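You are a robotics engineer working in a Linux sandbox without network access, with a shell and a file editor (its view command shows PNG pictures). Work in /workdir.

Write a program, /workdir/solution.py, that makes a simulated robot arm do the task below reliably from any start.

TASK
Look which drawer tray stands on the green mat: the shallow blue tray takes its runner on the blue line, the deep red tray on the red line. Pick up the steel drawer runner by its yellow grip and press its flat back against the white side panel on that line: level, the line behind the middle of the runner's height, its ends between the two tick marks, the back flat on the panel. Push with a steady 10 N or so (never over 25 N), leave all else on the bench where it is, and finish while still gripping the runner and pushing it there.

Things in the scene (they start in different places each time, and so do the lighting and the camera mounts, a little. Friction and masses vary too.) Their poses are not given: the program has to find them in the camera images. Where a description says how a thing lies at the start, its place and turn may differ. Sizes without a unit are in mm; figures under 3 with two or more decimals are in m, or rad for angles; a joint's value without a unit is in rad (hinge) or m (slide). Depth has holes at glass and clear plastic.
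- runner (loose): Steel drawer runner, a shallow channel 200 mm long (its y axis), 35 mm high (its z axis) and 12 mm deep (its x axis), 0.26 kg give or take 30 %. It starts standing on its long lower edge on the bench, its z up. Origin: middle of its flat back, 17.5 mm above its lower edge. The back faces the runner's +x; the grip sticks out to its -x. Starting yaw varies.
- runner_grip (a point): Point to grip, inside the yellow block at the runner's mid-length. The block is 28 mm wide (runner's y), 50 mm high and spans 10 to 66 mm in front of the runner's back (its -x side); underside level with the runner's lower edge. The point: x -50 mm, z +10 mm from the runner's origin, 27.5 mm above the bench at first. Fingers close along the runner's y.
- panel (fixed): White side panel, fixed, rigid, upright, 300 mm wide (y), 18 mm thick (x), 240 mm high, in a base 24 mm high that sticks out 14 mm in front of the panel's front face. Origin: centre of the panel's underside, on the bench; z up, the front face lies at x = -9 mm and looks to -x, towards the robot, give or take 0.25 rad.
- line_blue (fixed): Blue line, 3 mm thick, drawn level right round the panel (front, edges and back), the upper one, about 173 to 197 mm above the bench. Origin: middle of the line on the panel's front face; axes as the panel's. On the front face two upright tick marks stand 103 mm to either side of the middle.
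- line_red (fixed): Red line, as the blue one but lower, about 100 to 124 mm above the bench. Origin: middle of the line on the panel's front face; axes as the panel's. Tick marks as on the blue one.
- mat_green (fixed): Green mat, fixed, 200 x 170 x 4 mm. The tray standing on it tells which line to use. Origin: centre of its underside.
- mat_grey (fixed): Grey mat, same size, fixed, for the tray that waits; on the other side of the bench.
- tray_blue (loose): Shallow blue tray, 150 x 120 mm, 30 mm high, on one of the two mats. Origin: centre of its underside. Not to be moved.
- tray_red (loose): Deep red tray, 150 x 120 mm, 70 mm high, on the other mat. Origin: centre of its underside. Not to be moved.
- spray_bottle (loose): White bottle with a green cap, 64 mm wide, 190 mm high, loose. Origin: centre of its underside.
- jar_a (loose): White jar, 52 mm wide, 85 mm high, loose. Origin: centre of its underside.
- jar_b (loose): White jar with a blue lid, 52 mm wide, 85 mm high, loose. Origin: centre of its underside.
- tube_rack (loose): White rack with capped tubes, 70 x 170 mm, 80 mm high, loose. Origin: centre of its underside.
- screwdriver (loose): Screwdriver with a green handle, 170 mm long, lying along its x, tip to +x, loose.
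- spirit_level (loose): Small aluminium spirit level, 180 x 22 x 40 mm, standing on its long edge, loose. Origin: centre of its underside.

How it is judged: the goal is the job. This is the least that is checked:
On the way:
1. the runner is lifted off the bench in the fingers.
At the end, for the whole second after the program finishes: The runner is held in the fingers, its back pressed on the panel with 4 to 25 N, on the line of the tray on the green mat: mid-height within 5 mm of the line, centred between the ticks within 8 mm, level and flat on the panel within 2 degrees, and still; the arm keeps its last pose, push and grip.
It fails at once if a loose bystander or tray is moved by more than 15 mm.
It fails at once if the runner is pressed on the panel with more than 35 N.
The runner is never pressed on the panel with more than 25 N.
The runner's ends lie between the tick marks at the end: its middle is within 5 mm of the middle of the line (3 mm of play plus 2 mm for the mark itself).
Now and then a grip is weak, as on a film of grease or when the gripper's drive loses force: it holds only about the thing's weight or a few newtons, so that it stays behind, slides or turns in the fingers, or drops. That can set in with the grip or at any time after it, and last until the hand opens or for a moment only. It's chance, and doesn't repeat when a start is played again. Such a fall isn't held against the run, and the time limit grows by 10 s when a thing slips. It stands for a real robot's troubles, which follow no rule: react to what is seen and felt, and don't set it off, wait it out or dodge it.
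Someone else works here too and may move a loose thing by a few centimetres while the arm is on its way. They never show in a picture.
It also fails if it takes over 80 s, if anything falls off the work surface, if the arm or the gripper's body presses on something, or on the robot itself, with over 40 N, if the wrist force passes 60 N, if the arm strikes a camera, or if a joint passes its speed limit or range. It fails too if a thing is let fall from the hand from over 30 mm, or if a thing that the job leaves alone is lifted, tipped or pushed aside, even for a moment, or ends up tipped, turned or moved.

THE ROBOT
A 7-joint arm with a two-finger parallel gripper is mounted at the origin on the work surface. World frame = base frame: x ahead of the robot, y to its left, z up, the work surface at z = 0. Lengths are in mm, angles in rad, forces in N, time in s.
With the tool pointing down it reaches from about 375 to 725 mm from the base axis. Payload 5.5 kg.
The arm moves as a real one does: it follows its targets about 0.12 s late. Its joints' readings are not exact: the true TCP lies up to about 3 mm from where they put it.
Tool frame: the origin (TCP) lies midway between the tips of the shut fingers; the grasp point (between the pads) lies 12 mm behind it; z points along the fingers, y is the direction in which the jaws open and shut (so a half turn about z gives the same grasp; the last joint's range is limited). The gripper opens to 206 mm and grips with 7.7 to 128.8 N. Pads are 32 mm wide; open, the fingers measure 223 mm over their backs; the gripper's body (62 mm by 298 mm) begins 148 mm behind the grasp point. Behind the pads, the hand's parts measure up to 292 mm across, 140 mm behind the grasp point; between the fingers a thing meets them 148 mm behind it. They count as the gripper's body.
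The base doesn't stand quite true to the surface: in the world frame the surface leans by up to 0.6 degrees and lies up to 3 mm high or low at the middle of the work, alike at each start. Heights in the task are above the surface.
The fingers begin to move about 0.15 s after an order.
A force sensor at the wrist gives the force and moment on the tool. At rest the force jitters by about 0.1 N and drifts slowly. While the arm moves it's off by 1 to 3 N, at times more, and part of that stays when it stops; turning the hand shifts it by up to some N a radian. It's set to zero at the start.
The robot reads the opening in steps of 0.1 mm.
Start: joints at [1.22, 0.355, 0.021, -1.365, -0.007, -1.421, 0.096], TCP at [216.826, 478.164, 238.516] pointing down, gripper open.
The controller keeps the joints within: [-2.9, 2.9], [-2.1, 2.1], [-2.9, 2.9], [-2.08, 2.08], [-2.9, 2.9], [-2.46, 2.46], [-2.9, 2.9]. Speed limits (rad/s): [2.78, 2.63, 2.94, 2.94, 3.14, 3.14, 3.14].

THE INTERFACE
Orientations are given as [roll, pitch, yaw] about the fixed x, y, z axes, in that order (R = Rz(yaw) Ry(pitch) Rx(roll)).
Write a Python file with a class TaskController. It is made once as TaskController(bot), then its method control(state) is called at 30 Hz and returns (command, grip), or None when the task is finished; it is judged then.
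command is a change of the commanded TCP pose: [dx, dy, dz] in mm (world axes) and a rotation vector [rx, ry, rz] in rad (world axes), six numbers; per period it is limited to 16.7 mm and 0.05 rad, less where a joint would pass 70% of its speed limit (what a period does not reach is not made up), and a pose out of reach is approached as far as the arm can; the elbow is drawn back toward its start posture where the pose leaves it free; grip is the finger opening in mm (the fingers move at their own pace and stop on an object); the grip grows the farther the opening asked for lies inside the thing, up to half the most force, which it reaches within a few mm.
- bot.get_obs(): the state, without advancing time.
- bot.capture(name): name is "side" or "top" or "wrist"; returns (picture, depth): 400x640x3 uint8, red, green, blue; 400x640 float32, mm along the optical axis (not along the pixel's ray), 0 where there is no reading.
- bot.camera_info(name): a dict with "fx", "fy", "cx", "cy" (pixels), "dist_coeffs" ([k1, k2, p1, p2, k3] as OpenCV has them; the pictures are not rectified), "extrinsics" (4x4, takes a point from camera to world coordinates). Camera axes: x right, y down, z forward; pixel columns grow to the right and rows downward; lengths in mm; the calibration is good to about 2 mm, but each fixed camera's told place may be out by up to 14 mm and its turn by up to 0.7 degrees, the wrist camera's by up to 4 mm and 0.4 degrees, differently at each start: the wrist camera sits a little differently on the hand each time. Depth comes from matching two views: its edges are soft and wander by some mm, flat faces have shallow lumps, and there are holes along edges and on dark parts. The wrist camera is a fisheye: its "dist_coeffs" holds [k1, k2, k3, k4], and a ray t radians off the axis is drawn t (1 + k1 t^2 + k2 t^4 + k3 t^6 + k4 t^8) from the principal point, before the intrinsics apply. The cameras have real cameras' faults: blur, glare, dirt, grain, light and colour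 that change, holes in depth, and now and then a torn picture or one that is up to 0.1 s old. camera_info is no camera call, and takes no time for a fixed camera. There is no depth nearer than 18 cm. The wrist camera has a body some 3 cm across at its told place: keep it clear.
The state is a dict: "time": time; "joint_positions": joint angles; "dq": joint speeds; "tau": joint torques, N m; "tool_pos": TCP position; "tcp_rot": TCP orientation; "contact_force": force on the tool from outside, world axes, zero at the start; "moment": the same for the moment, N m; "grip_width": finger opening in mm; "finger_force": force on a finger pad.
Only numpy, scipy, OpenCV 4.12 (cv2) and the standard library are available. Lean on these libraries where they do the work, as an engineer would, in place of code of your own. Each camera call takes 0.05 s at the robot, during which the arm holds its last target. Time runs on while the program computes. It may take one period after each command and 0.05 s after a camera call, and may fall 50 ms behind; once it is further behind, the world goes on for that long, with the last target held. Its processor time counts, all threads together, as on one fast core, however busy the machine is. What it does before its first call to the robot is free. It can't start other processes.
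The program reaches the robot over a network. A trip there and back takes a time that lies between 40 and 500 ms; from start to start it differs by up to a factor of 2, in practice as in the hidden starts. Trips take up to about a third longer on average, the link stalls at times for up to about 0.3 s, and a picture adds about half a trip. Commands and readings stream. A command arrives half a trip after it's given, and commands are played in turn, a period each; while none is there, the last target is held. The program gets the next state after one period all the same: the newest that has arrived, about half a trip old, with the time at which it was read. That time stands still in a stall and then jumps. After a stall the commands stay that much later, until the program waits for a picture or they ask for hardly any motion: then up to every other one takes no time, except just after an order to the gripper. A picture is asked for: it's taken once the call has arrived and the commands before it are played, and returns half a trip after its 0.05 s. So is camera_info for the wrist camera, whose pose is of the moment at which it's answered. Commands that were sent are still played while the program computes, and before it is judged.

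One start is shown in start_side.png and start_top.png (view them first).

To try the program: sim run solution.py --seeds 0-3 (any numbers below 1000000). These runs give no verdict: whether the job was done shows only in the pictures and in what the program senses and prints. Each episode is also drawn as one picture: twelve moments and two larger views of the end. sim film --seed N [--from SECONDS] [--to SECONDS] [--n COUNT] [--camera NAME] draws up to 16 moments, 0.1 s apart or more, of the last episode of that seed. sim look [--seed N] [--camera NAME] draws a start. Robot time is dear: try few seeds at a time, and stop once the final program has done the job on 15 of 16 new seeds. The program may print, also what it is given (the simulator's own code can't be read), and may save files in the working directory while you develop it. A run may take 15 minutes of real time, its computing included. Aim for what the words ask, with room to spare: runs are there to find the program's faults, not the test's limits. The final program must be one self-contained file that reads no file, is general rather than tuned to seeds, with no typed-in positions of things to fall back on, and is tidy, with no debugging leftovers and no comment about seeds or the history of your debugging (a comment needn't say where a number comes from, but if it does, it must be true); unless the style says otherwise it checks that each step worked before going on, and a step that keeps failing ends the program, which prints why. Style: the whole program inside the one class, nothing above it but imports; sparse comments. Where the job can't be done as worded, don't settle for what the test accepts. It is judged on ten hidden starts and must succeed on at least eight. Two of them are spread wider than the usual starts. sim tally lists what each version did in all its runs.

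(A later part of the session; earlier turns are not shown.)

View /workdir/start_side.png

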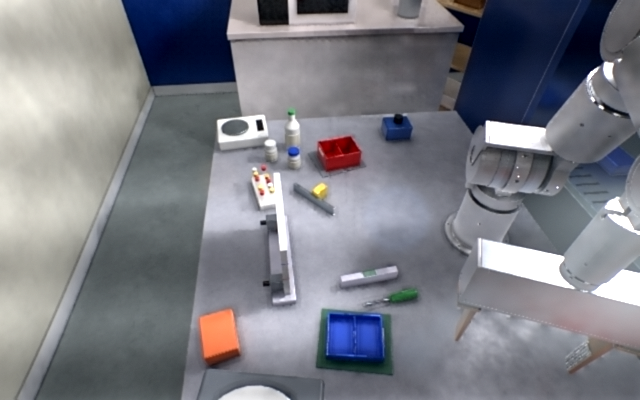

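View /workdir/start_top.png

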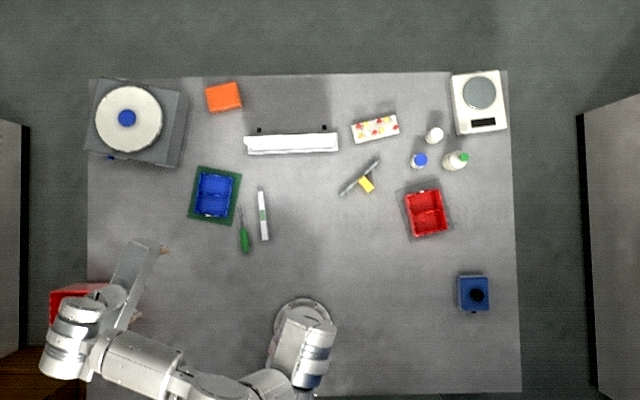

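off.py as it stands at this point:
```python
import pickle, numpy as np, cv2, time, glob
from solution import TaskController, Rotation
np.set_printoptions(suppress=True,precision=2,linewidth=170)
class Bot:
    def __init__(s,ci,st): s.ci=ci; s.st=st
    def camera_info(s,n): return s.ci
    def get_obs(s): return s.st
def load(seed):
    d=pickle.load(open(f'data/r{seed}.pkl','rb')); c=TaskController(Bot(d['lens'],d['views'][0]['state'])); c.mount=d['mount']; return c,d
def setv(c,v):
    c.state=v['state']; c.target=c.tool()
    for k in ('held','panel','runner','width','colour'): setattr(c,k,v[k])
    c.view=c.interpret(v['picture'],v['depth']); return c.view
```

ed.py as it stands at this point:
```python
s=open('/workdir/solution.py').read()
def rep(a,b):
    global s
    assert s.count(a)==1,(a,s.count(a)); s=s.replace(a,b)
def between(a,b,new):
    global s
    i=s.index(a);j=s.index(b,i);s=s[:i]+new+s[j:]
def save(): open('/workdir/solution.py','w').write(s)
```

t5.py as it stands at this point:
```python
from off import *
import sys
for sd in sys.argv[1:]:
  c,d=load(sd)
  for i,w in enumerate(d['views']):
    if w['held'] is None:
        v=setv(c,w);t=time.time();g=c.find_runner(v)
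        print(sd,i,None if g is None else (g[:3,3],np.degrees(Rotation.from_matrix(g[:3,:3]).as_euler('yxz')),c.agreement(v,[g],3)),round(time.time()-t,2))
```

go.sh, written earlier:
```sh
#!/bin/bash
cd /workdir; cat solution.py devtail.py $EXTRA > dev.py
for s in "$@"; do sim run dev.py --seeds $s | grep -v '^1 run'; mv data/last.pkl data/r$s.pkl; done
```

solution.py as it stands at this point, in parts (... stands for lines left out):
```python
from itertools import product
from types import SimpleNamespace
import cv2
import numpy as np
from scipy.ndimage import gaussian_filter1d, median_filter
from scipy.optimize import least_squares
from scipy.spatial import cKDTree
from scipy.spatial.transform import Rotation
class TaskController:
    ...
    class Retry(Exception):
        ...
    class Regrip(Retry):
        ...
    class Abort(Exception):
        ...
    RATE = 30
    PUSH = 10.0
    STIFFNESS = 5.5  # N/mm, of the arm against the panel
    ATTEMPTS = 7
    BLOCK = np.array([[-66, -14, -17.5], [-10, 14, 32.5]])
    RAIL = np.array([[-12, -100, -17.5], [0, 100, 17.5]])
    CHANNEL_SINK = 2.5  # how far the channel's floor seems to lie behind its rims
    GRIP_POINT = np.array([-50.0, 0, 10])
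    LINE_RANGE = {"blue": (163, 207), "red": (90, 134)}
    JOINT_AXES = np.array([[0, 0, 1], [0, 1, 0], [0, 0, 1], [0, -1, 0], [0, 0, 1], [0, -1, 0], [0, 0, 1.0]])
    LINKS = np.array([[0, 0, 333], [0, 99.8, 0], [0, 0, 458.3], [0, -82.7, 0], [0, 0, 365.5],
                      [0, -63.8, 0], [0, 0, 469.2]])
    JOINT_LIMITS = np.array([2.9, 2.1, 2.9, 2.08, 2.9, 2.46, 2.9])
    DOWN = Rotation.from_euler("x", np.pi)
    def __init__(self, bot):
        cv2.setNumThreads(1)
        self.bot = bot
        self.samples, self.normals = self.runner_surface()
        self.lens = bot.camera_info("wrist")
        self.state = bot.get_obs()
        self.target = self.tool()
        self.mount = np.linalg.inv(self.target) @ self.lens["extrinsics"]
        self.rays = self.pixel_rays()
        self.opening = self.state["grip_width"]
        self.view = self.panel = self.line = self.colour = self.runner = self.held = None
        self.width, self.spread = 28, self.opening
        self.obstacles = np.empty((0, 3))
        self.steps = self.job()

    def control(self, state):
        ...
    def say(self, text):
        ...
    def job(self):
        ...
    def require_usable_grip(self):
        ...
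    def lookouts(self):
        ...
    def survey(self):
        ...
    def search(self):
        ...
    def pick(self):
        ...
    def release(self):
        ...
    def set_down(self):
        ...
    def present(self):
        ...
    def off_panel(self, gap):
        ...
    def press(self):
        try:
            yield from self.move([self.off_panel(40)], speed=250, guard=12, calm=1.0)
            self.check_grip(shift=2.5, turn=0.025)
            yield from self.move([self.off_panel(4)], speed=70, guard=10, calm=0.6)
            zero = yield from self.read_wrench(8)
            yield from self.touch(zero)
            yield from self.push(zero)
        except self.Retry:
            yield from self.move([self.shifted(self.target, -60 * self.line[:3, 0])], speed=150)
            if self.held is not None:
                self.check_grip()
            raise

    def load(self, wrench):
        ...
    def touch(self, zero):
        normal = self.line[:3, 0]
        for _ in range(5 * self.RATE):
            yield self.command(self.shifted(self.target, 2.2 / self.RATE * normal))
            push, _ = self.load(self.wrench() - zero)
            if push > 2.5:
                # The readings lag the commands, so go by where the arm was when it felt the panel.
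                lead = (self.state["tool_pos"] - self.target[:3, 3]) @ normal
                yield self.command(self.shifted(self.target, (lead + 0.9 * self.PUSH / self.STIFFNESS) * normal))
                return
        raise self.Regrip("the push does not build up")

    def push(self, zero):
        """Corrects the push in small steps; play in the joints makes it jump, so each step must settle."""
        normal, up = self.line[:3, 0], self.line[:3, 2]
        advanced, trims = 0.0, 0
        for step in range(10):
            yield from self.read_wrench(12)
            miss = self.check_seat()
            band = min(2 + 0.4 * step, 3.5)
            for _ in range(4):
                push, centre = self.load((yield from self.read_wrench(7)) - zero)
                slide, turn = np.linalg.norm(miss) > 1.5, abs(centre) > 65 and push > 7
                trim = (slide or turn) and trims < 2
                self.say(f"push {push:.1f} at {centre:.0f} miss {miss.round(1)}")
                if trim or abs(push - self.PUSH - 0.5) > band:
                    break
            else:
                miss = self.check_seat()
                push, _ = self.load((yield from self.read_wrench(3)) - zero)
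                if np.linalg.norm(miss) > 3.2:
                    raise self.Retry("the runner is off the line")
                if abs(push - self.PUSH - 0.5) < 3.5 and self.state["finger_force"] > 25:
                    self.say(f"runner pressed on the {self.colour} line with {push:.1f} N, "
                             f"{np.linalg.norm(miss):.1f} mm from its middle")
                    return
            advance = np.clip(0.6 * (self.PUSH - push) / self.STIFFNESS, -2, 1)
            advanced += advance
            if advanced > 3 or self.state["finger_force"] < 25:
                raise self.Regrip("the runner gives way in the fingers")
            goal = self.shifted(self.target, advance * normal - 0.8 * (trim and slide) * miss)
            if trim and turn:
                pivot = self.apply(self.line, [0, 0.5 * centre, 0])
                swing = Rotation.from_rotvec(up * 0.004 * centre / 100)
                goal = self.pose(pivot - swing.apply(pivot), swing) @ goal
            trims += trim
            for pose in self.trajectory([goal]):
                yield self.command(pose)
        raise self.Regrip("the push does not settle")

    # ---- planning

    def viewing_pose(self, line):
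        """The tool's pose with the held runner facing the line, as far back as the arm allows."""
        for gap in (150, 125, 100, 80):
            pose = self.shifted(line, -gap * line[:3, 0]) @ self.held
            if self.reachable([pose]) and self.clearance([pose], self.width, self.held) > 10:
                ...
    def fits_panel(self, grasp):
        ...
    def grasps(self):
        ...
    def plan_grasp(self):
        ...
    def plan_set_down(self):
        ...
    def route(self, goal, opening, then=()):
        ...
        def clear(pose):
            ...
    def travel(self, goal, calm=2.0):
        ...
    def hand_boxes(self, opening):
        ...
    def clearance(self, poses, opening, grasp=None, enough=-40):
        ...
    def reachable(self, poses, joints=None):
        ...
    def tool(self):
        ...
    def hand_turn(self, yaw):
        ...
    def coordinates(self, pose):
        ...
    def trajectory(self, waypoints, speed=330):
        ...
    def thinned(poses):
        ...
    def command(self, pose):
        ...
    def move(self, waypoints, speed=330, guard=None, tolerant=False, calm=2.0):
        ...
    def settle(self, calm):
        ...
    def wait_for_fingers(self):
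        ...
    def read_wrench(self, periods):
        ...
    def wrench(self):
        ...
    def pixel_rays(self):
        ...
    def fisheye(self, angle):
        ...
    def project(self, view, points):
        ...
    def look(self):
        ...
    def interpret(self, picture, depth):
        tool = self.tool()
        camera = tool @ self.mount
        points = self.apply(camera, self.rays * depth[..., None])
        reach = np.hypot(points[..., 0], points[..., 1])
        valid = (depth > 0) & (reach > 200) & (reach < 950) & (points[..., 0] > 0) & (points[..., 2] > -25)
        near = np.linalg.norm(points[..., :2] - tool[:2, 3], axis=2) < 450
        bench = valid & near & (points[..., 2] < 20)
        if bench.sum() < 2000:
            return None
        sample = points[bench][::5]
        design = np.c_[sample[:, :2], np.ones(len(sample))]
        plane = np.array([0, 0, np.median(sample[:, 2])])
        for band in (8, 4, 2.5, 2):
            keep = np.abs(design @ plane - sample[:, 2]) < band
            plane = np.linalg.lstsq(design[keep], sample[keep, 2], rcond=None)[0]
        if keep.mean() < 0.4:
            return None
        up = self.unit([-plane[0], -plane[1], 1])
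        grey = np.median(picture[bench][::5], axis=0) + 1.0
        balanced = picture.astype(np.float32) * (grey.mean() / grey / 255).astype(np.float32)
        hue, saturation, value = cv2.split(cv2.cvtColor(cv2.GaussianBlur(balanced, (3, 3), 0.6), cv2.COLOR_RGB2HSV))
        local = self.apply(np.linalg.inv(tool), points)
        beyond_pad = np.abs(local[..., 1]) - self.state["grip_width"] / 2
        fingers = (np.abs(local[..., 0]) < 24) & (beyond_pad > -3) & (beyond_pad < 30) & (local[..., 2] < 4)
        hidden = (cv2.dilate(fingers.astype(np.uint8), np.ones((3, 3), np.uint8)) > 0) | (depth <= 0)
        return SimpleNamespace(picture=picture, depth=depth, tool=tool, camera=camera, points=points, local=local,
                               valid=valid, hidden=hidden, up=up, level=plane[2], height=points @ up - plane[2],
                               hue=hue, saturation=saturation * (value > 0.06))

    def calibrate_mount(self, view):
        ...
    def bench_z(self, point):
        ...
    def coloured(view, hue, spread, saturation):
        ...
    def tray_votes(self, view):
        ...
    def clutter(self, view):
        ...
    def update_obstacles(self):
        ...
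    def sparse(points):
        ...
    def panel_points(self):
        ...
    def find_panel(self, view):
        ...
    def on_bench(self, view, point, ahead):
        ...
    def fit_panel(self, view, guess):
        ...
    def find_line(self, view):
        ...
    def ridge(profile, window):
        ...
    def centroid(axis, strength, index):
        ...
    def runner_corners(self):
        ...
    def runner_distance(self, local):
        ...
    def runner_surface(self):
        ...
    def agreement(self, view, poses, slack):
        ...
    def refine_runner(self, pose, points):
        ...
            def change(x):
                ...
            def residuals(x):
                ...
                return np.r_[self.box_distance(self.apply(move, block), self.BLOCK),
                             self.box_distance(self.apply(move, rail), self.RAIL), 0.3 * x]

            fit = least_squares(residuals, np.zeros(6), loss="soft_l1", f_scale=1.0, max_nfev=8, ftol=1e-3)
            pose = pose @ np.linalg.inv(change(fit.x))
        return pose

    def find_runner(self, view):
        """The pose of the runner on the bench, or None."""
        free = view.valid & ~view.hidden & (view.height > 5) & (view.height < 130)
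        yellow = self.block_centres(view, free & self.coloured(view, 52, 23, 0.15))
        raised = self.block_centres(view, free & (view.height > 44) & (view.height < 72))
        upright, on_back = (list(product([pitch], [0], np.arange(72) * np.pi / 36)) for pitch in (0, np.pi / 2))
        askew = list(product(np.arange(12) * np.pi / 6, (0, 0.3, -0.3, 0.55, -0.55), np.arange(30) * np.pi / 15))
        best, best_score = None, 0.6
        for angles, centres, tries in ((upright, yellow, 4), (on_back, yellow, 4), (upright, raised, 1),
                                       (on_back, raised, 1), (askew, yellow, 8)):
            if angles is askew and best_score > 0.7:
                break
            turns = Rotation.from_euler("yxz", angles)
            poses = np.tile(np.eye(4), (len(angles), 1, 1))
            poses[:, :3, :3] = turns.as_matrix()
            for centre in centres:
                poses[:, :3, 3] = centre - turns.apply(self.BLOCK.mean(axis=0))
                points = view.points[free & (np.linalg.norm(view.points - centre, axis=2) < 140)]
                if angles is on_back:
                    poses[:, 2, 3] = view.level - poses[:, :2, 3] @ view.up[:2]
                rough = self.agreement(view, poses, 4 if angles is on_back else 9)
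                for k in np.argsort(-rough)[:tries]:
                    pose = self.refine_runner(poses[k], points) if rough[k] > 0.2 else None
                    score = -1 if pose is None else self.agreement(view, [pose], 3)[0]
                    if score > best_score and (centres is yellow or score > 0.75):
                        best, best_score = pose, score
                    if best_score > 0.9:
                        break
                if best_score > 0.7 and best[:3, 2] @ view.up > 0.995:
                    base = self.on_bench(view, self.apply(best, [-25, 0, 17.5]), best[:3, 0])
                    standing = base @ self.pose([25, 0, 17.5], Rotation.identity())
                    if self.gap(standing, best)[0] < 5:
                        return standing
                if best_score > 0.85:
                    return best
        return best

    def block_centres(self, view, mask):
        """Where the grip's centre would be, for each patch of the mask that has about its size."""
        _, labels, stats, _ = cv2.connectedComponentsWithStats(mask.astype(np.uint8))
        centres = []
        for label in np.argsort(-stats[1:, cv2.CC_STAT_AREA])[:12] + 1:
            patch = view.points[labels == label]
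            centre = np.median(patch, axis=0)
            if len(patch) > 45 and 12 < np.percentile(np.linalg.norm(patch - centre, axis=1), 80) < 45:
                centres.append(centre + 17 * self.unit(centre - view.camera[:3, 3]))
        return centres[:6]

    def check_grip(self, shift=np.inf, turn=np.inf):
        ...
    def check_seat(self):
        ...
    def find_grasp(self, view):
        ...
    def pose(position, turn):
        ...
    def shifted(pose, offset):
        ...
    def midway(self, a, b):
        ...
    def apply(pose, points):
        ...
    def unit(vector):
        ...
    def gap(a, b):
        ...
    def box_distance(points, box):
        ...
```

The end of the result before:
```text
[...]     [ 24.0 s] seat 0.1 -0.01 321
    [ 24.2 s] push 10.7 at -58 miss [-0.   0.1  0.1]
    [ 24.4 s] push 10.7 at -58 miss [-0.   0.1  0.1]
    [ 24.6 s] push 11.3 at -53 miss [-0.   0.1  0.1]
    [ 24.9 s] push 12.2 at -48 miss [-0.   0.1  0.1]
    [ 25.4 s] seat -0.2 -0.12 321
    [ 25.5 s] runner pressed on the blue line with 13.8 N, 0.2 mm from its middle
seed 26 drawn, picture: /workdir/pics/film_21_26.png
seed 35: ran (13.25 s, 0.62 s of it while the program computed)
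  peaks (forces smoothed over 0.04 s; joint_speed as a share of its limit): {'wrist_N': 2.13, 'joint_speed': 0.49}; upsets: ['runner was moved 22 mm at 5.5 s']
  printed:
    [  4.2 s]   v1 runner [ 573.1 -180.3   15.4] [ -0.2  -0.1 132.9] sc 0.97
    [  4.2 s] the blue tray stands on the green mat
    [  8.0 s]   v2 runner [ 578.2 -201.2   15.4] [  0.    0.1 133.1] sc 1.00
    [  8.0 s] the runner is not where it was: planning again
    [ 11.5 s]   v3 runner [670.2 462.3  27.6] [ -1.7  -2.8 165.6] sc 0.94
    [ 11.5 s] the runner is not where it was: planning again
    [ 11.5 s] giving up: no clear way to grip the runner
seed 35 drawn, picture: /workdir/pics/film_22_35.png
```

```bash
cd /workdir; python3 - <<'E'
from off import *
c,d=load(35);v=setv(c,d['views'][3]);print(c.coordinates(v.tool),c.width,c.state['grip_width'])
r=c.find_runner(v);im=v.picture[...,::-1].copy();u,w,_=c.project(v,c.apply(r,c.samples))
for a,b in zip(u,w):cv2.circle(im,(int(a),int(b)),1,(0,0,255))
cv2.imwrite('m.png',cv2.resize(np.vstack([im,cv2.applyColorMap(np.uint8(np.clip(v.height*2+10,0,255)*(v.depth>0)),cv2.COLORMAP_TURBO)]),None,fx=2,fy=2))
rows=[]
for sd in (18,9,26):
  c,d=load(sd);R=d['line'][:3,:3];L=[l for l in d['log'] if l[0]['time']>21]
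  t=np.array([l[0]['time'] for l in L]);im=np.full((520,1800,3),255,np.uint8)
  def pl(y,y0,k,col,lab=''):
    cv2.polylines(im,[np.c_[(t-21)*95,y0-k*y].astype(np.int32)],False,col,1,cv2.LINE_AA);cv2.line(im,(0,y0),(1800,y0),(220,220,220));cv2.putText(im,lab,(1720,y0),0,.5,col)
  F=np.array([l[0]['contact_force'] for l in L])@R
  pl(-F[:,0],200,8,(0,0,255),'Fx');pl(F[:,1],200,8,(0,160,0));pl(F[:,2],200,8,(255,0,0))
  x=(np.array([l[1][:3,3] for l in L])@R)[:,0];pl(x-x[-1],100,40,(0,0,0),'cmd')
  Q=np.array([l[0]['joint_positions'] for l in L])
  for j in range(7): pl(Q[:,j]-Q[-1,j],270+j*38,4000,(100,0,100),'q%d'%(j+1))
  print(Q[-1],L[-1][0]['tau'])
  rows.append(im)
cv2.imwrite('m1.png',np.vstack(rows))
E
```

View /workdir/m.png

View /workdir/m1.png

```text
[ 615.44 -174.21   67.76   -0.      0.      0.75] 12 56.007
[-0.07  0.61  0.13 -1.08 -0.08 -1.45  0.27] [ -19.09 -108.83    8.81   29.93   -8.5     5.61    0.33]
[ 0.05  0.64  0.09 -1.26 -0.05 -1.24  0.  ] [ -18.59 -118.75   10.93   26.63   -7.99    5.04    0.26]
[-0.08  0.65  0.15 -1.   -0.09 -1.49 -0.05] [-17.11 -72.84  10.75  37.25  -7.67   1.21  -0.02]
```

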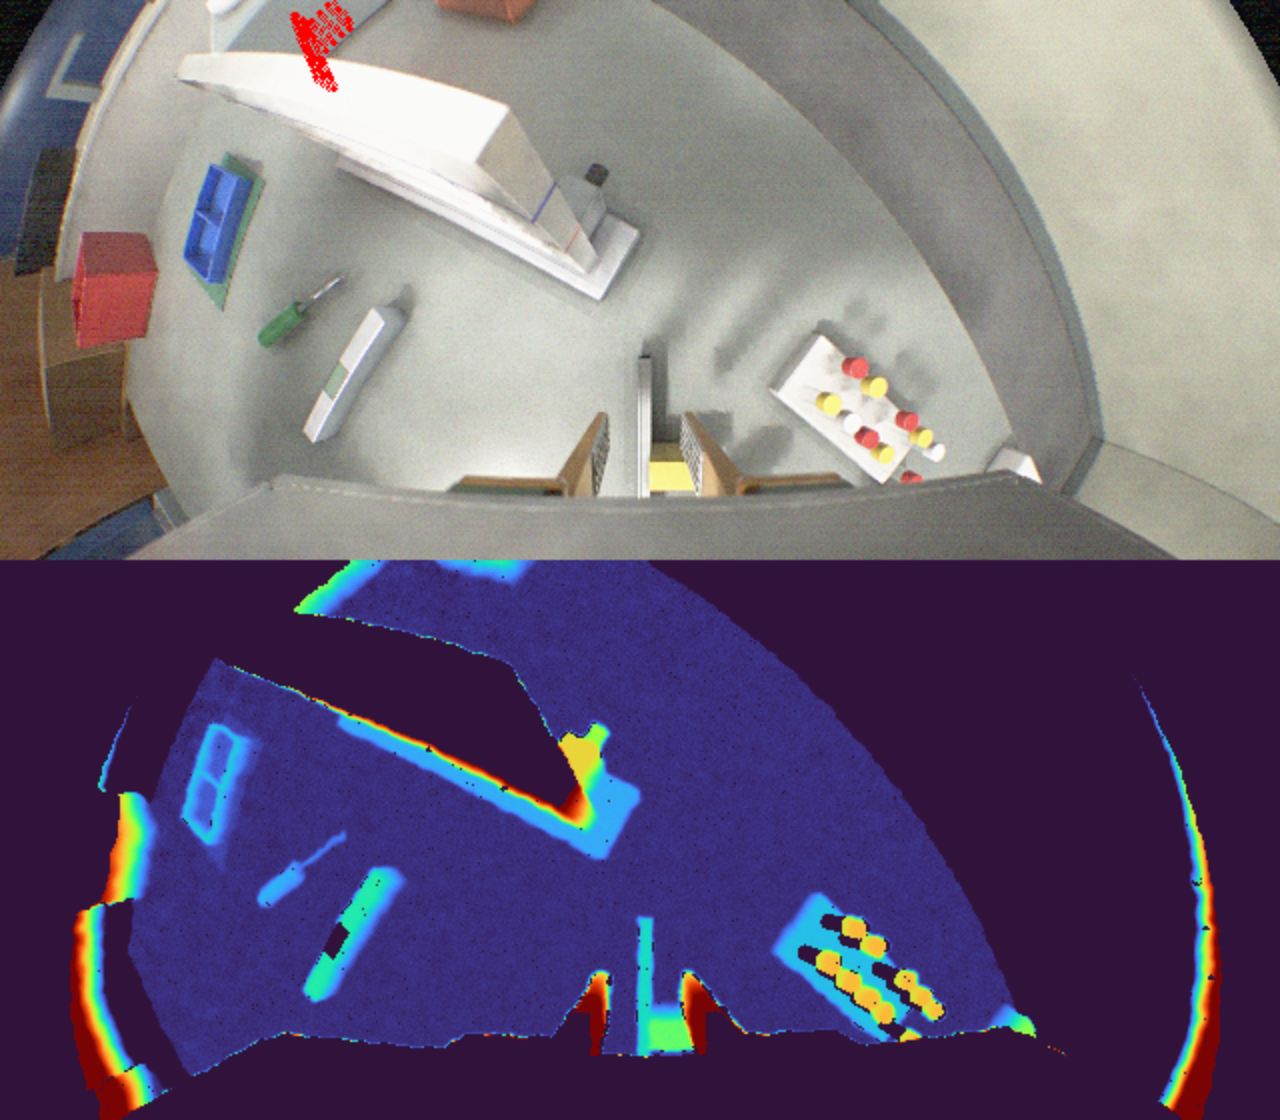

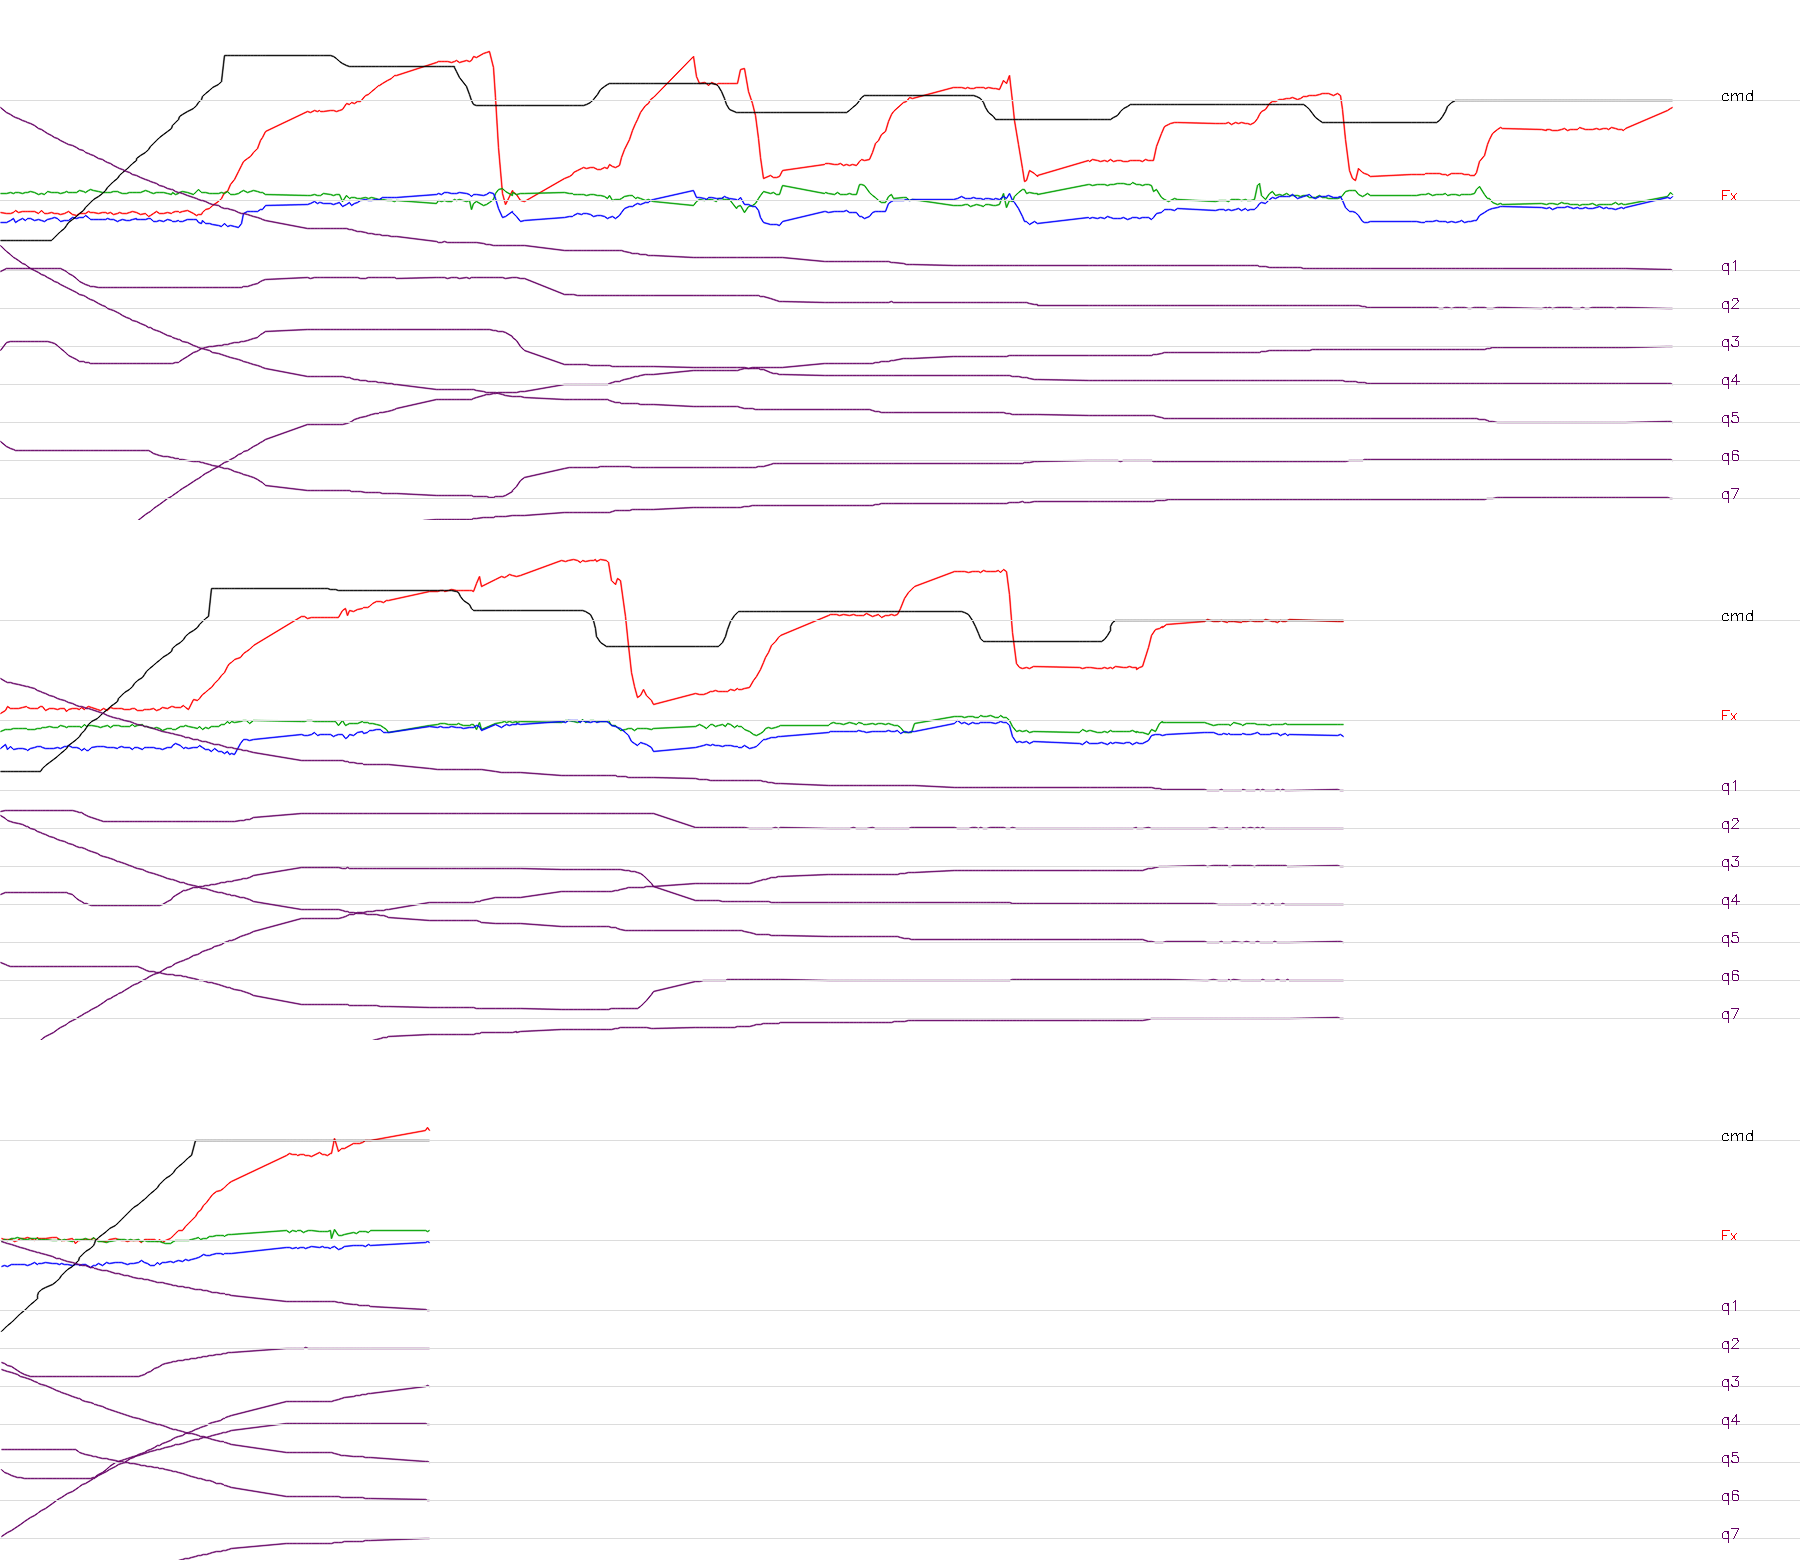

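```bash
cd /workdir; cat > fd.py <<'E'
from off import *
import sys
ims=[]
for sd in sys.argv[1:]:
  c,d=load(sd)
  if d['line'] is None: continue
  R=d['line'][:3,:3];L=d['log'];im=np.full((330,380,3),255,np.uint8)
  t=np.array([l[0]['time'] for l in L]);F=-(np.array([l[0]['contact_force'] for l in L])@R)[:,0]
  x=(np.array([l[1][:3,3] for l in L])@R)[:,0];p=(np.array([l[0]['tool_pos'] for l in L])@R)[:,0]
  i=np.where(p<p[-1]-2.5)[0][-1];F=F-F[i-10:i].mean();D=np.roll(x,11)-p[-1]
  for k in range(-1,4):cv2.line(im,(100+k*90,0),(100+k*90,330),(220,220,220))
  for k in range(0,26,5):cv2.line(im,(0,310-k*12),(380,310-k*12),(220,220,220))
  for j in range(i,len(t)-1):
    a=(j-i)/(len(t)-i);cv2.line(im,(int(100+90*D[j]),int(310-12*F[j])),(int(100+90*D[j+1]),int(310-12*F[j+1])),(255*(1-a),0,255*a),1,cv2.LINE_AA)
  cv2.putText(im,sd,(5,20),0,.7,(0,0,0));ims.append(im)
while len(ims)%5: ims.append(ims[0]*0)
cv2.imwrite('m.png',np.vstack([np.hstack(ims[i:i+5]) for i in range(0,len(ims),5)]))
E
python3 fd.py 0 3 4 5 9 11 18 19 25 26 27 36
```

View /workdir/m.png

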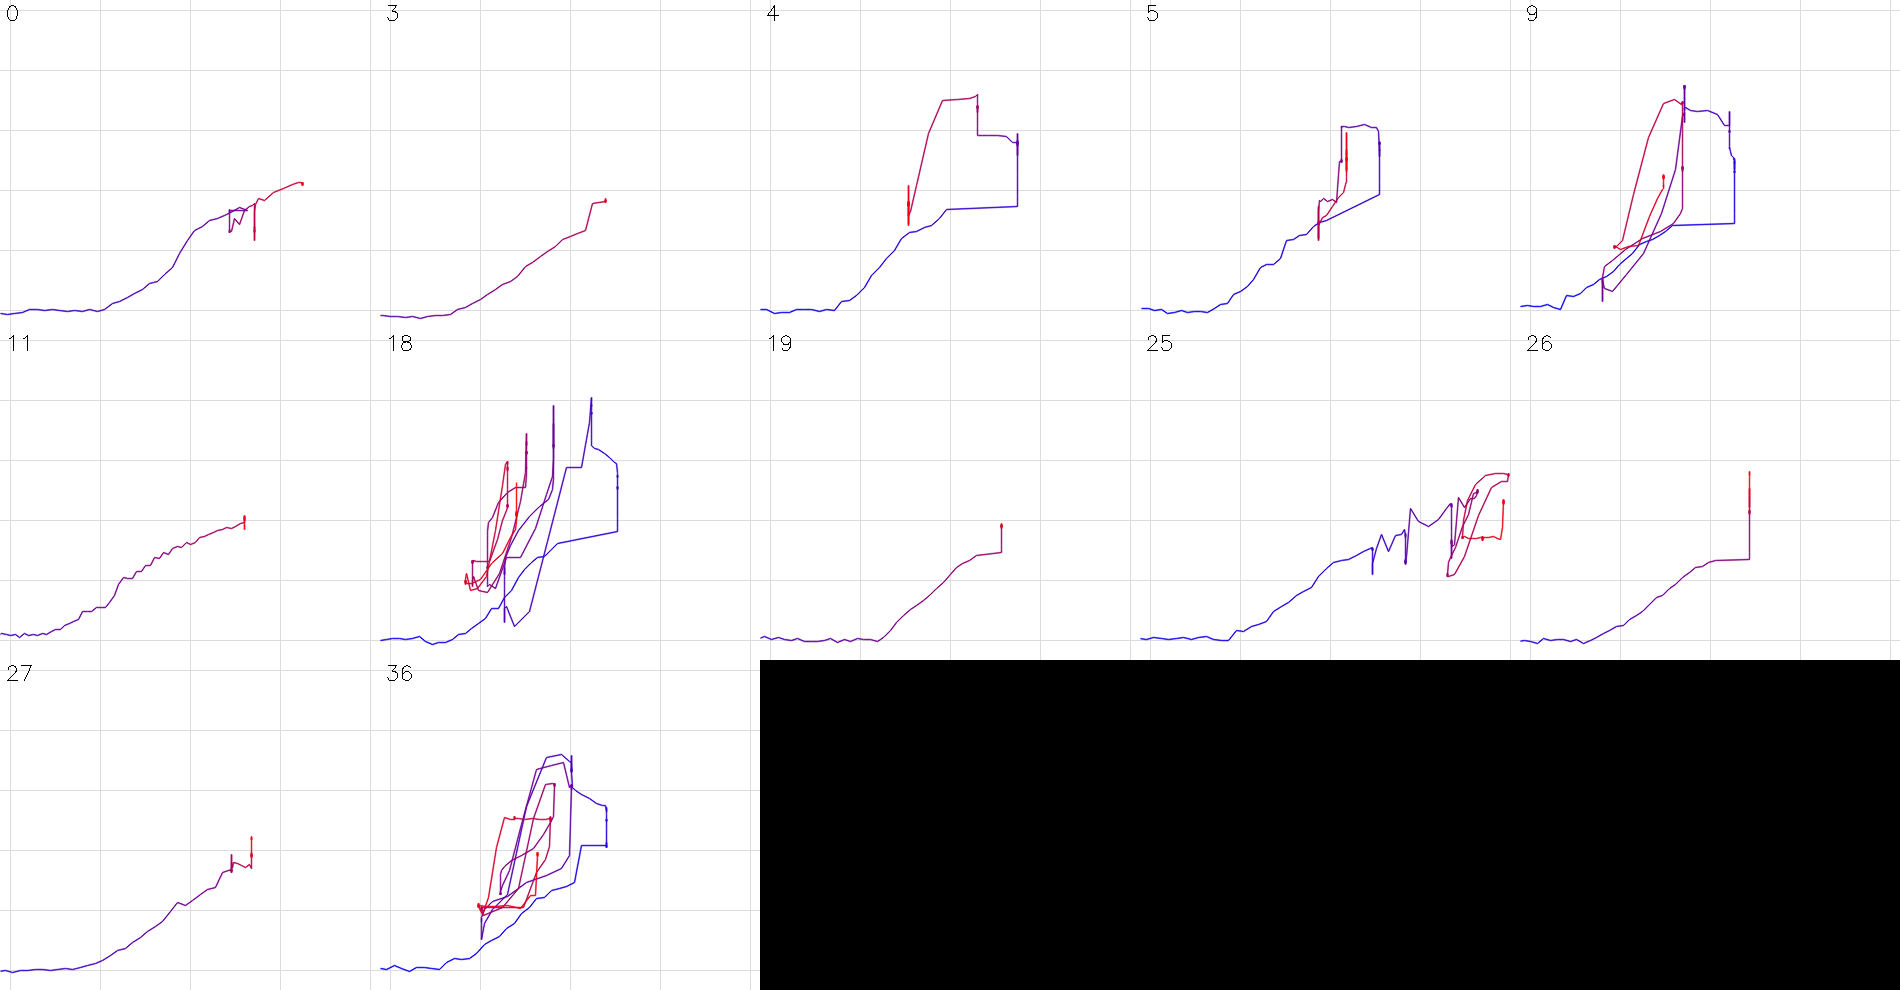

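```bash
cd /workdir; python3 - <<'E'
from ed import *
rep("            yield from self.push(zero)\n","            yield from self.trim(zero)\n            yield from self.push(zero)\n")
rep("(lead + 0.9 * self.PUSH / self.STIFFNESS)","(lead + 0.55 * self.PUSH / self.STIFFNESS)")
between("    def push(self, zero)","    # ---- planning",'''    def trim(self, zero):
        """Under a light push, slides the runner onto the line and turns it until both ends bear."""
        for _ in range(2):
            yield from self.read_wrench(10)
            miss = self.check_seat()
            push, centre = self.load((yield from self.read_wrench(4)) - zero)
            slide, turn = np.linalg.norm(miss) > 1.5, abs(centre) > 75 and push > 3
            self.say(f"trim {push:.1f} at {centre:.0f} miss {miss.round(1)}")
            if not (slide or turn):
                return
            pivot = self.apply(self.line, [0, 0.8 * np.clip(centre, -100, 100), 0])
            swing = Rotation.from_rotvec(turn * 0.003 * np.sign(centre) * self.line[:3, 2])
            goal = self.pose(pivot - swing.apply(pivot) - 0.7 * slide * miss, swing) @ self.target
            for pose in self.trajectory([goal]):
                yield self.command(pose)

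    def push(self, zero):
        """Creeps up to the push from below and then keeps still: friction in the joints upsets fine corrections."""
        normal, start = self.line[:3, 0], self.target
        recent = []
        for tick in range(16 * self.RATE):
            push, _ = self.load(self.wrench() - zero)
            give = tick / (5 * self.RATE)
            low, high = self.PUSH - 1.5 - min(give, 2) / 2, self.PUSH + 3 + min(give, 2)
            speed = 1.0 if push < 4 else 0.4 if push < low else -0.25 if push <= 19 else -1.0
            resting = low <= push <= high
            recent = recent[-39:] + [push] if resting else []
            yield self.command(self.shifted(self.target, (not resting) * speed / self.RATE * normal))
            if (self.target - start)[:3, 3] @ normal > 4 or self.state["finger_force"] < 25:
                raise self.Regrip("the runner gives way in the fingers")
            if len(recent) == 40 and np.ptp(recent[-20:]) < 2:
                miss = np.linalg.norm(self.check_seat())
                if miss > 3.5:
                    raise self.Retry("the runner is off the line")
                push, centre = self.load((yield from self.read_wrench(3)) - zero)
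                if low <= push <= high and self.state["finger_force"] > 25:
                    self.say(f"runner pressed on the {self.colour} line with {push:.1f} N, "
                             f"{miss:.1f} mm from its middle")
                    self.say(f"centre {centre:.0f}")
                    return
                recent = []
        raise self.Retry("the push does not settle")

''')
rep("| (depth <= 0)\n","| ((depth <= 0) & self.behind_hand)\n")
rep("        hidden = (cv2.dilate(fingers.astype(np.uint8), np.ones((3, 3), np.uint8)) > 0) | ((depth <= 0) & self.behind_hand)\n",
"""        hidden = cv2.dilate(fingers.astype(np.uint8), np.ones((3, 3), np.uint8)) > 0
        hidden |= (depth <= 0) & self.towards_hand
""")
rep("        self.rays = self.pixel_rays()\n","        self.rays = self.pixel_rays()\n        self.towards_hand = self.rays @ self.mount[:3, :3].T @ [1, 0, 0.3] < 0\n")
between("    def find_runner(","    def block_centres",'''    def find_runner(self, view):
        """The pose of the runner on the bench, or None."""
        free = view.valid & ~view.hidden & (view.height > 5) & (view.height < 130)
        best, best_score = None, 0.6
        for guess, least in self.runner_guesses(view, free):
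            near = free & (np.linalg.norm(view.points - guess[:3, 3], axis=2) < 140)
            pose = self.refine_runner(guess, view.points[near])
            score = -1 if pose is None else self.agreement(view, [pose], 3)[0]
            if score > max(best_score, least):
                best, best_score = pose, score
            if best_score > 0.8:
                break
        if best is not None and best[:3, 2] @ view.up > 0.997:
            base = self.on_bench(view, self.apply(best, [-25, 0, 17.5]), best[:3, 0])
            standing = base @ self.pose([25, 0, 17.5], Rotation.identity())
            if self.gap(standing, best)[0] < 4:
                return standing
        return best

    def runner_guesses(self, view, free):
        """Yields (pose, score it must reach), likeliest first. Glare can hide the yellow, hence the raised patches."""
        if self.runner is not None:
            yield self.runner, 0.8
        yellow = self.block_centres(view, free & self.coloured(view, 52, 23, 0.15))
        raised = self.block_centres(view, free & (view.height > 44) & (view.height < 72))
        upright, on_back = (list(product([pitch], [0], np.arange(72) * np.pi / 36)) for pitch in (0, np.pi / 2))
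        askew = list(product(np.arange(12) * np.pi / 6, (0, 0.3, -0.3, 0.55, -0.55), np.arange(30) * np.pi / 15))
        for angles, centres, tries, least in ((upright, yellow, 4, 0.6), (on_back, yellow, 4, 0.6),
                                              (upright, raised, 1, 0.8), (on_back, raised, 1, 0.8),
                                              (askew, yellow, 8, 0.7)):
            turns = Rotation.from_euler("yxz", angles)
            for centre in centres:
                poses = np.tile(np.eye(4), (len(angles), 1, 1))
                poses[:, :3, :3], poses[:, :3, 3] = turns.as_matrix(), centre - turns.apply(self.BLOCK.mean(axis=0))
                if angles is on_back:
                    poses[:, 2, 3] = view.level - poses[:, :2, 3] @ view.up[:2]
                rough = self.agreement(view, poses, 4 if angles is on_back else 9)
                for k in np.argsort(-rough)[:tries]:
                    if rough[k] > 0.2:
                        yield poses[k], least

''')
rep("            if len(patch) > 45 and 12 <","            if len(patch) > 45 and np.hypot(*centre[:2]) < 760 and 12 <")
rep('''            if len(patch) > 45 and np.hypot(*centre[:2]) < 760 and 12 < np.percentile(np.linalg.norm(patch - centre, axis=1), 80) < 45:
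''','''            radius = np.percentile(np.linalg.norm(patch - centre, axis=1), 80)
            if len(patch) > 45 and 10 < radius < 45 and np.hypot(*centre[:2]) < 760:
''')
save()
E
python3 t5.py 35 19 27 4 9 18 0 | cut -c1-130; ./go.sh 35 18 9| grep -v ' v[0-9]* grasp'; python3 fd.py 35 18 9
```

```text
35 0 None 0.01
35 1 (array([ 573.14, -180.29,   15.4 ]), array([ -0.18,  -0.14, 132.88]), array([0.95])) 0.04
35 2 (array([ 578.23, -201.16,   15.42]), array([  0.01,   0.1 , 133.05]), array([1.])) 0.08
35 3 (array([ 577.62, -201.47,   15.88]), array([ -0.27,   0.01, 132.07]), array([0.95])) 0.02
19 0 None 0.06
19 1 (array([465.59, -49.31,  17.7 ]), array([  0.03,   0.26, -85.92]), array([0.96])) 0.03
19 2 (array([467.81, -46.2 ,  18.12]), array([ -0.06,   0.05, -86.05]), array([1.])) 0.02
19 5 (array([466.11, -33.77,   0.25]), array([ 89.34,  -0.14, -85.75]), array([0.92])) 0.04
19 6 (array([464.86, -33.31,   0.2 ]), array([ 89.13,  -0.43, -86.04]), array([0.93])) 0.02
19 9 (array([463.04, -50.71,  19.95]), array([ -0.19,   0.68, -86.04]), array([0.92])) 0.04
19 10 (array([461.33, -49.19,  17.63]), array([ -0.13,  -0.  , -85.87]), array([1.])) 0.02
27 0 None 0.07
27 1 (array([519.65,   8.88,  20.11]), array([   0.08,    0.28, -165.06]), array([0.87])) 0.04
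27 2 (array([493.32,  30.83,  18.6 ]), array([   0.1 ,    0.21, -165.66]), array([1.])) 0.06
27 3 (array([493.18,  30.43,  20.16]), array([   0.26,    0.22, -164.86]), array([0.9])) 0.02
27 5 (array([495.05,  31.53,  19.41]), array([   0.16,    0.23, -164.15]), array([0.89])) 0.03
27 6 (array([495.79,  30.45,  19.29]), array([   0.18,    0.21, -164.01]), array([0.91])) 0.01
27 10 (array([504.01, -23.46,  19.43]), array([  0.  ,   0.39, -29.27]), array([0.89])) 0.03
27 11 (array([500.93, -23.09,  18.99]), array([ -0.04,  -0.13, -29.03]), array([1.])) 0.02
4 0 None 0.06
4 1 (array([589.68,  -1.18,  16.16]), array([  0.13,  -0.01, -32.89]), array([1.])) 0.03
4 2 (array([591.44,   2.28,  16.62]), array([  0.2 ,   0.15, -33.04]), array([1.])) 0.02
4 6 (array([536.8 ,  57.21,  16.86]), array([  0.15,   0.09, -15.86]), array([0.85])) 0.07
4 7 (array([538.91,  56.32,  16.84]), array([ -0.05,  -0.08, -15.9 ]), array([1.])) 0.05
4 8 (array([538.8 ,  56.38,  16.79]), array([ -0.05,  -0.09, -15.67]), array([1.])) 0.02
4 11 (array([502.01, -75.63,  16.2 ]), array([ 0.01, -0.03, -9.09]), array([0.91])) 0.03
4 12 (array([500.54, -75.03,  15.9 ]), array([ 0.18,  0.2 , -8.83]), array([1.])) 0.02
9 0 None 0.06
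9 1 (array([523.74, -56.91,  20.87]), array([-0.09, -0.24, 58.82]), array([0.91])) 0.04
9 2 (array([506.73, -65.57,  19.91]), array([-0.28, -0.05, 58.8 ]), array([1.])) 0.06
9 3 (array([505.46, -65.08,  20.02]), array([-0.29, -0.04, 58.97]), array([1.])) 0.02
18 0 None 0.01
18 1 (array([505.99,   2.87,  21.97]), array([-0.04,  0.01, 66.78]), array([0.87])) 0.03
18 2 (array([537.89,  21.6 ,  21.6 ]), array([-0.04, -0.01, 66.45]), array([1.])) 0.05
18 3 (array([538.48,  21.95,  21.97]), array([-0.04, -0.02, 66.08]), array([1.])) 0.01
0 0 None 0.01
0 1 (array([ 541.08, -195.76,   20.33]), array([ -0.15,  -0.31, 161.8 ]), array([0.98])) 0.03
0 2 (array([ 542.01, -193.94,   20.49]), array([ -0.18,  -0.41, 161.8 ]), array([0.86])) 0.02
0 6 (array([ 514.42, -274.07,   19.62]), array([  0.02,  -0.23, -53.22]), array([0.85])) 0.03
0 7 (array([ 513.49, -271.25,   19.46]), array([  0.33,   0.38, -53.82]), array([1.])) 0.02
seed 35: ran (52.16 s, 1.25 s of it while the program computed)
  peaks (forces smoothed over 0.04 s; joint_speed as a share of its limit): {'wrist_N': 8.91, 'joint_speed': 0.49}; upsets: ['runner was moved 22 mm at 5.4 s']
  printed:
    [  4.2 s]   v1 runner [ 573.2 -180.3   15.4] [ -0.2  -0.1 132.9] sc 0.95
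    [  4.2 s] the blue tray stands on the green mat
    [  8.0 s]   v2 runner [ 578.6 -201.3   15.4] [  0.    0.1 132.7] sc 1.00
    [  8.0 s] the runner is not where it was: planning again
    [ 11.5 s]   v3 runner [ 577.5 -201.2   15.9] [ -0.3   0.  132.4] sc 1.00
    [ 16.8 s] runner lifted
    [ 16.8 s] this hold does not suit the panel: gripping anew
    [ 26.3 s]   v8 runner None
    [ 27.1 s]   v9 runner None
    [ 30.5 s]   v10 runner [ 525.3 -164.    15.4] [  0.1   0.2 -16.4] sc 0.81
    [ 33.1 s]   v11 runner [ 525.3 -161.6   15.2] [  0.1   0.3 -16.6] sc 1.00
    [ 37.1 s] runner lifted
    [ 40.6 s]   v13 line [640.9  90.9 183.4] [ 0.21 -0.02 12.71]
    [ 41.0 s]   v14 line [641.   90.9 183.3] [ 0.22 -0.02 12.74]
    [ 47.5 s] seat -0.1 -0.11 323
    [ 47.7 s] trim 7.0 at 16 miss [-0.   0.  -0.1]
    [ 50.5 s] seat -0.0 0.01 323
    [ 50.6 s] runner pressed on the blue line with 8.9 N, 0.0 mm from its middle
    [ 50.6 s] centre 12
seed 35 drawn, picture: /workdir/pics/film_23_35.png
seed 18: ran (29.72 s, 0.38 s of it while the program computed)
  peaks (forces smoothed over 0.04 s; joint_speed as a share of its limit): {'wrist_N': 17.77, 'joint_speed': 0.45}; upsets: ['runner was moved 35 mm at 5.8 s']
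  printed:
    [  4.6 s]   v1 runner [505.1   3.4  21.9] [-0.   0.  66.4] sc 0.83
    [  4.6 s] the blue tray stands on the green mat
    [  7.2 s]   v2 runner [538.1  21.6  21.6] [-0.   0.  66.2] sc 1.00
    [  7.2 s] the runner is not where it was: planning again
    [  9.0 s]   v3 runner [538.4  22.   22. ] [-0.  -0.  66.2] sc 1.00
    [ 13.0 s] runner lifted
    [ 16.7 s]   v5 line [688.8 -56.4 193.3] [  0.08  -0.   -12.37]
    [ 17.2 s]   v6 line [688.6 -56.7 192.9] [  0.05   0.02 -12.35]
    [ 24.1 s] seat 1.4 0.18 319
    [ 24.2 s] trim 10.2 at 10 miss [0.1 0.4 1.4]
    [ 28.1 s] seat 0.5 0.54 313
    [ 28.2 s] runner pressed on the blue line with 9.3 N, 0.7 mm from its middle
    [ 28.2 s] centre 13
seed 18 drawn, picture: /workdir/pics/film_24_18.png
seed 9: ran (30.1 s, 0.41 s of it while the program computed)
  peaks (forces smoothed over 0.04 s; joint_speed as a share of its limit): {'wrist_N': 18.19, 'joint_speed': 0.5}; upsets: ['runner was moved 22 mm at 5.5 s']
  printed:
    [  4.2 s]   v1 runner [523.7 -56.9  20.9] [-0.1 -0.2 58.8] sc 0.91
    [  4.2 s] the red tray stands on the green mat
    [  6.9 s]   v2 runner [506.7 -65.6  19.9] [-0.3 -0.  58.8] sc 1.00
    [  6.9 s] the runner is not where it was: planning again
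    [  8.8 s]   v3 runner [506.  -65.5  20. ] [-0.3 -0.  58.9] sc 1.00
    [ 12.9 s] runner lifted
    [ 16.6 s]   v5 line [684.8  24.4 114.9] [ 0.02 -0.23  7.77]
    [ 17.1 s]   v6 line [684.9  24.3 114.9] [ 0.01 -0.25  7.72]
    [ 23.7 s] seat 1.0 -0.12 335
    [ 23.8 s] trim 10.3 at -30 miss [-0.   0.2  1. ]
    [ 28.5 s] seat 0.4 0.15 334
    [ 28.6 s] runner pressed on the red line with 10.6 N, 0.4 mm from its middle
    [ 28.6 s] centre -25
seed 9 drawn, picture: /workdir/pics/film_25_9.png
```

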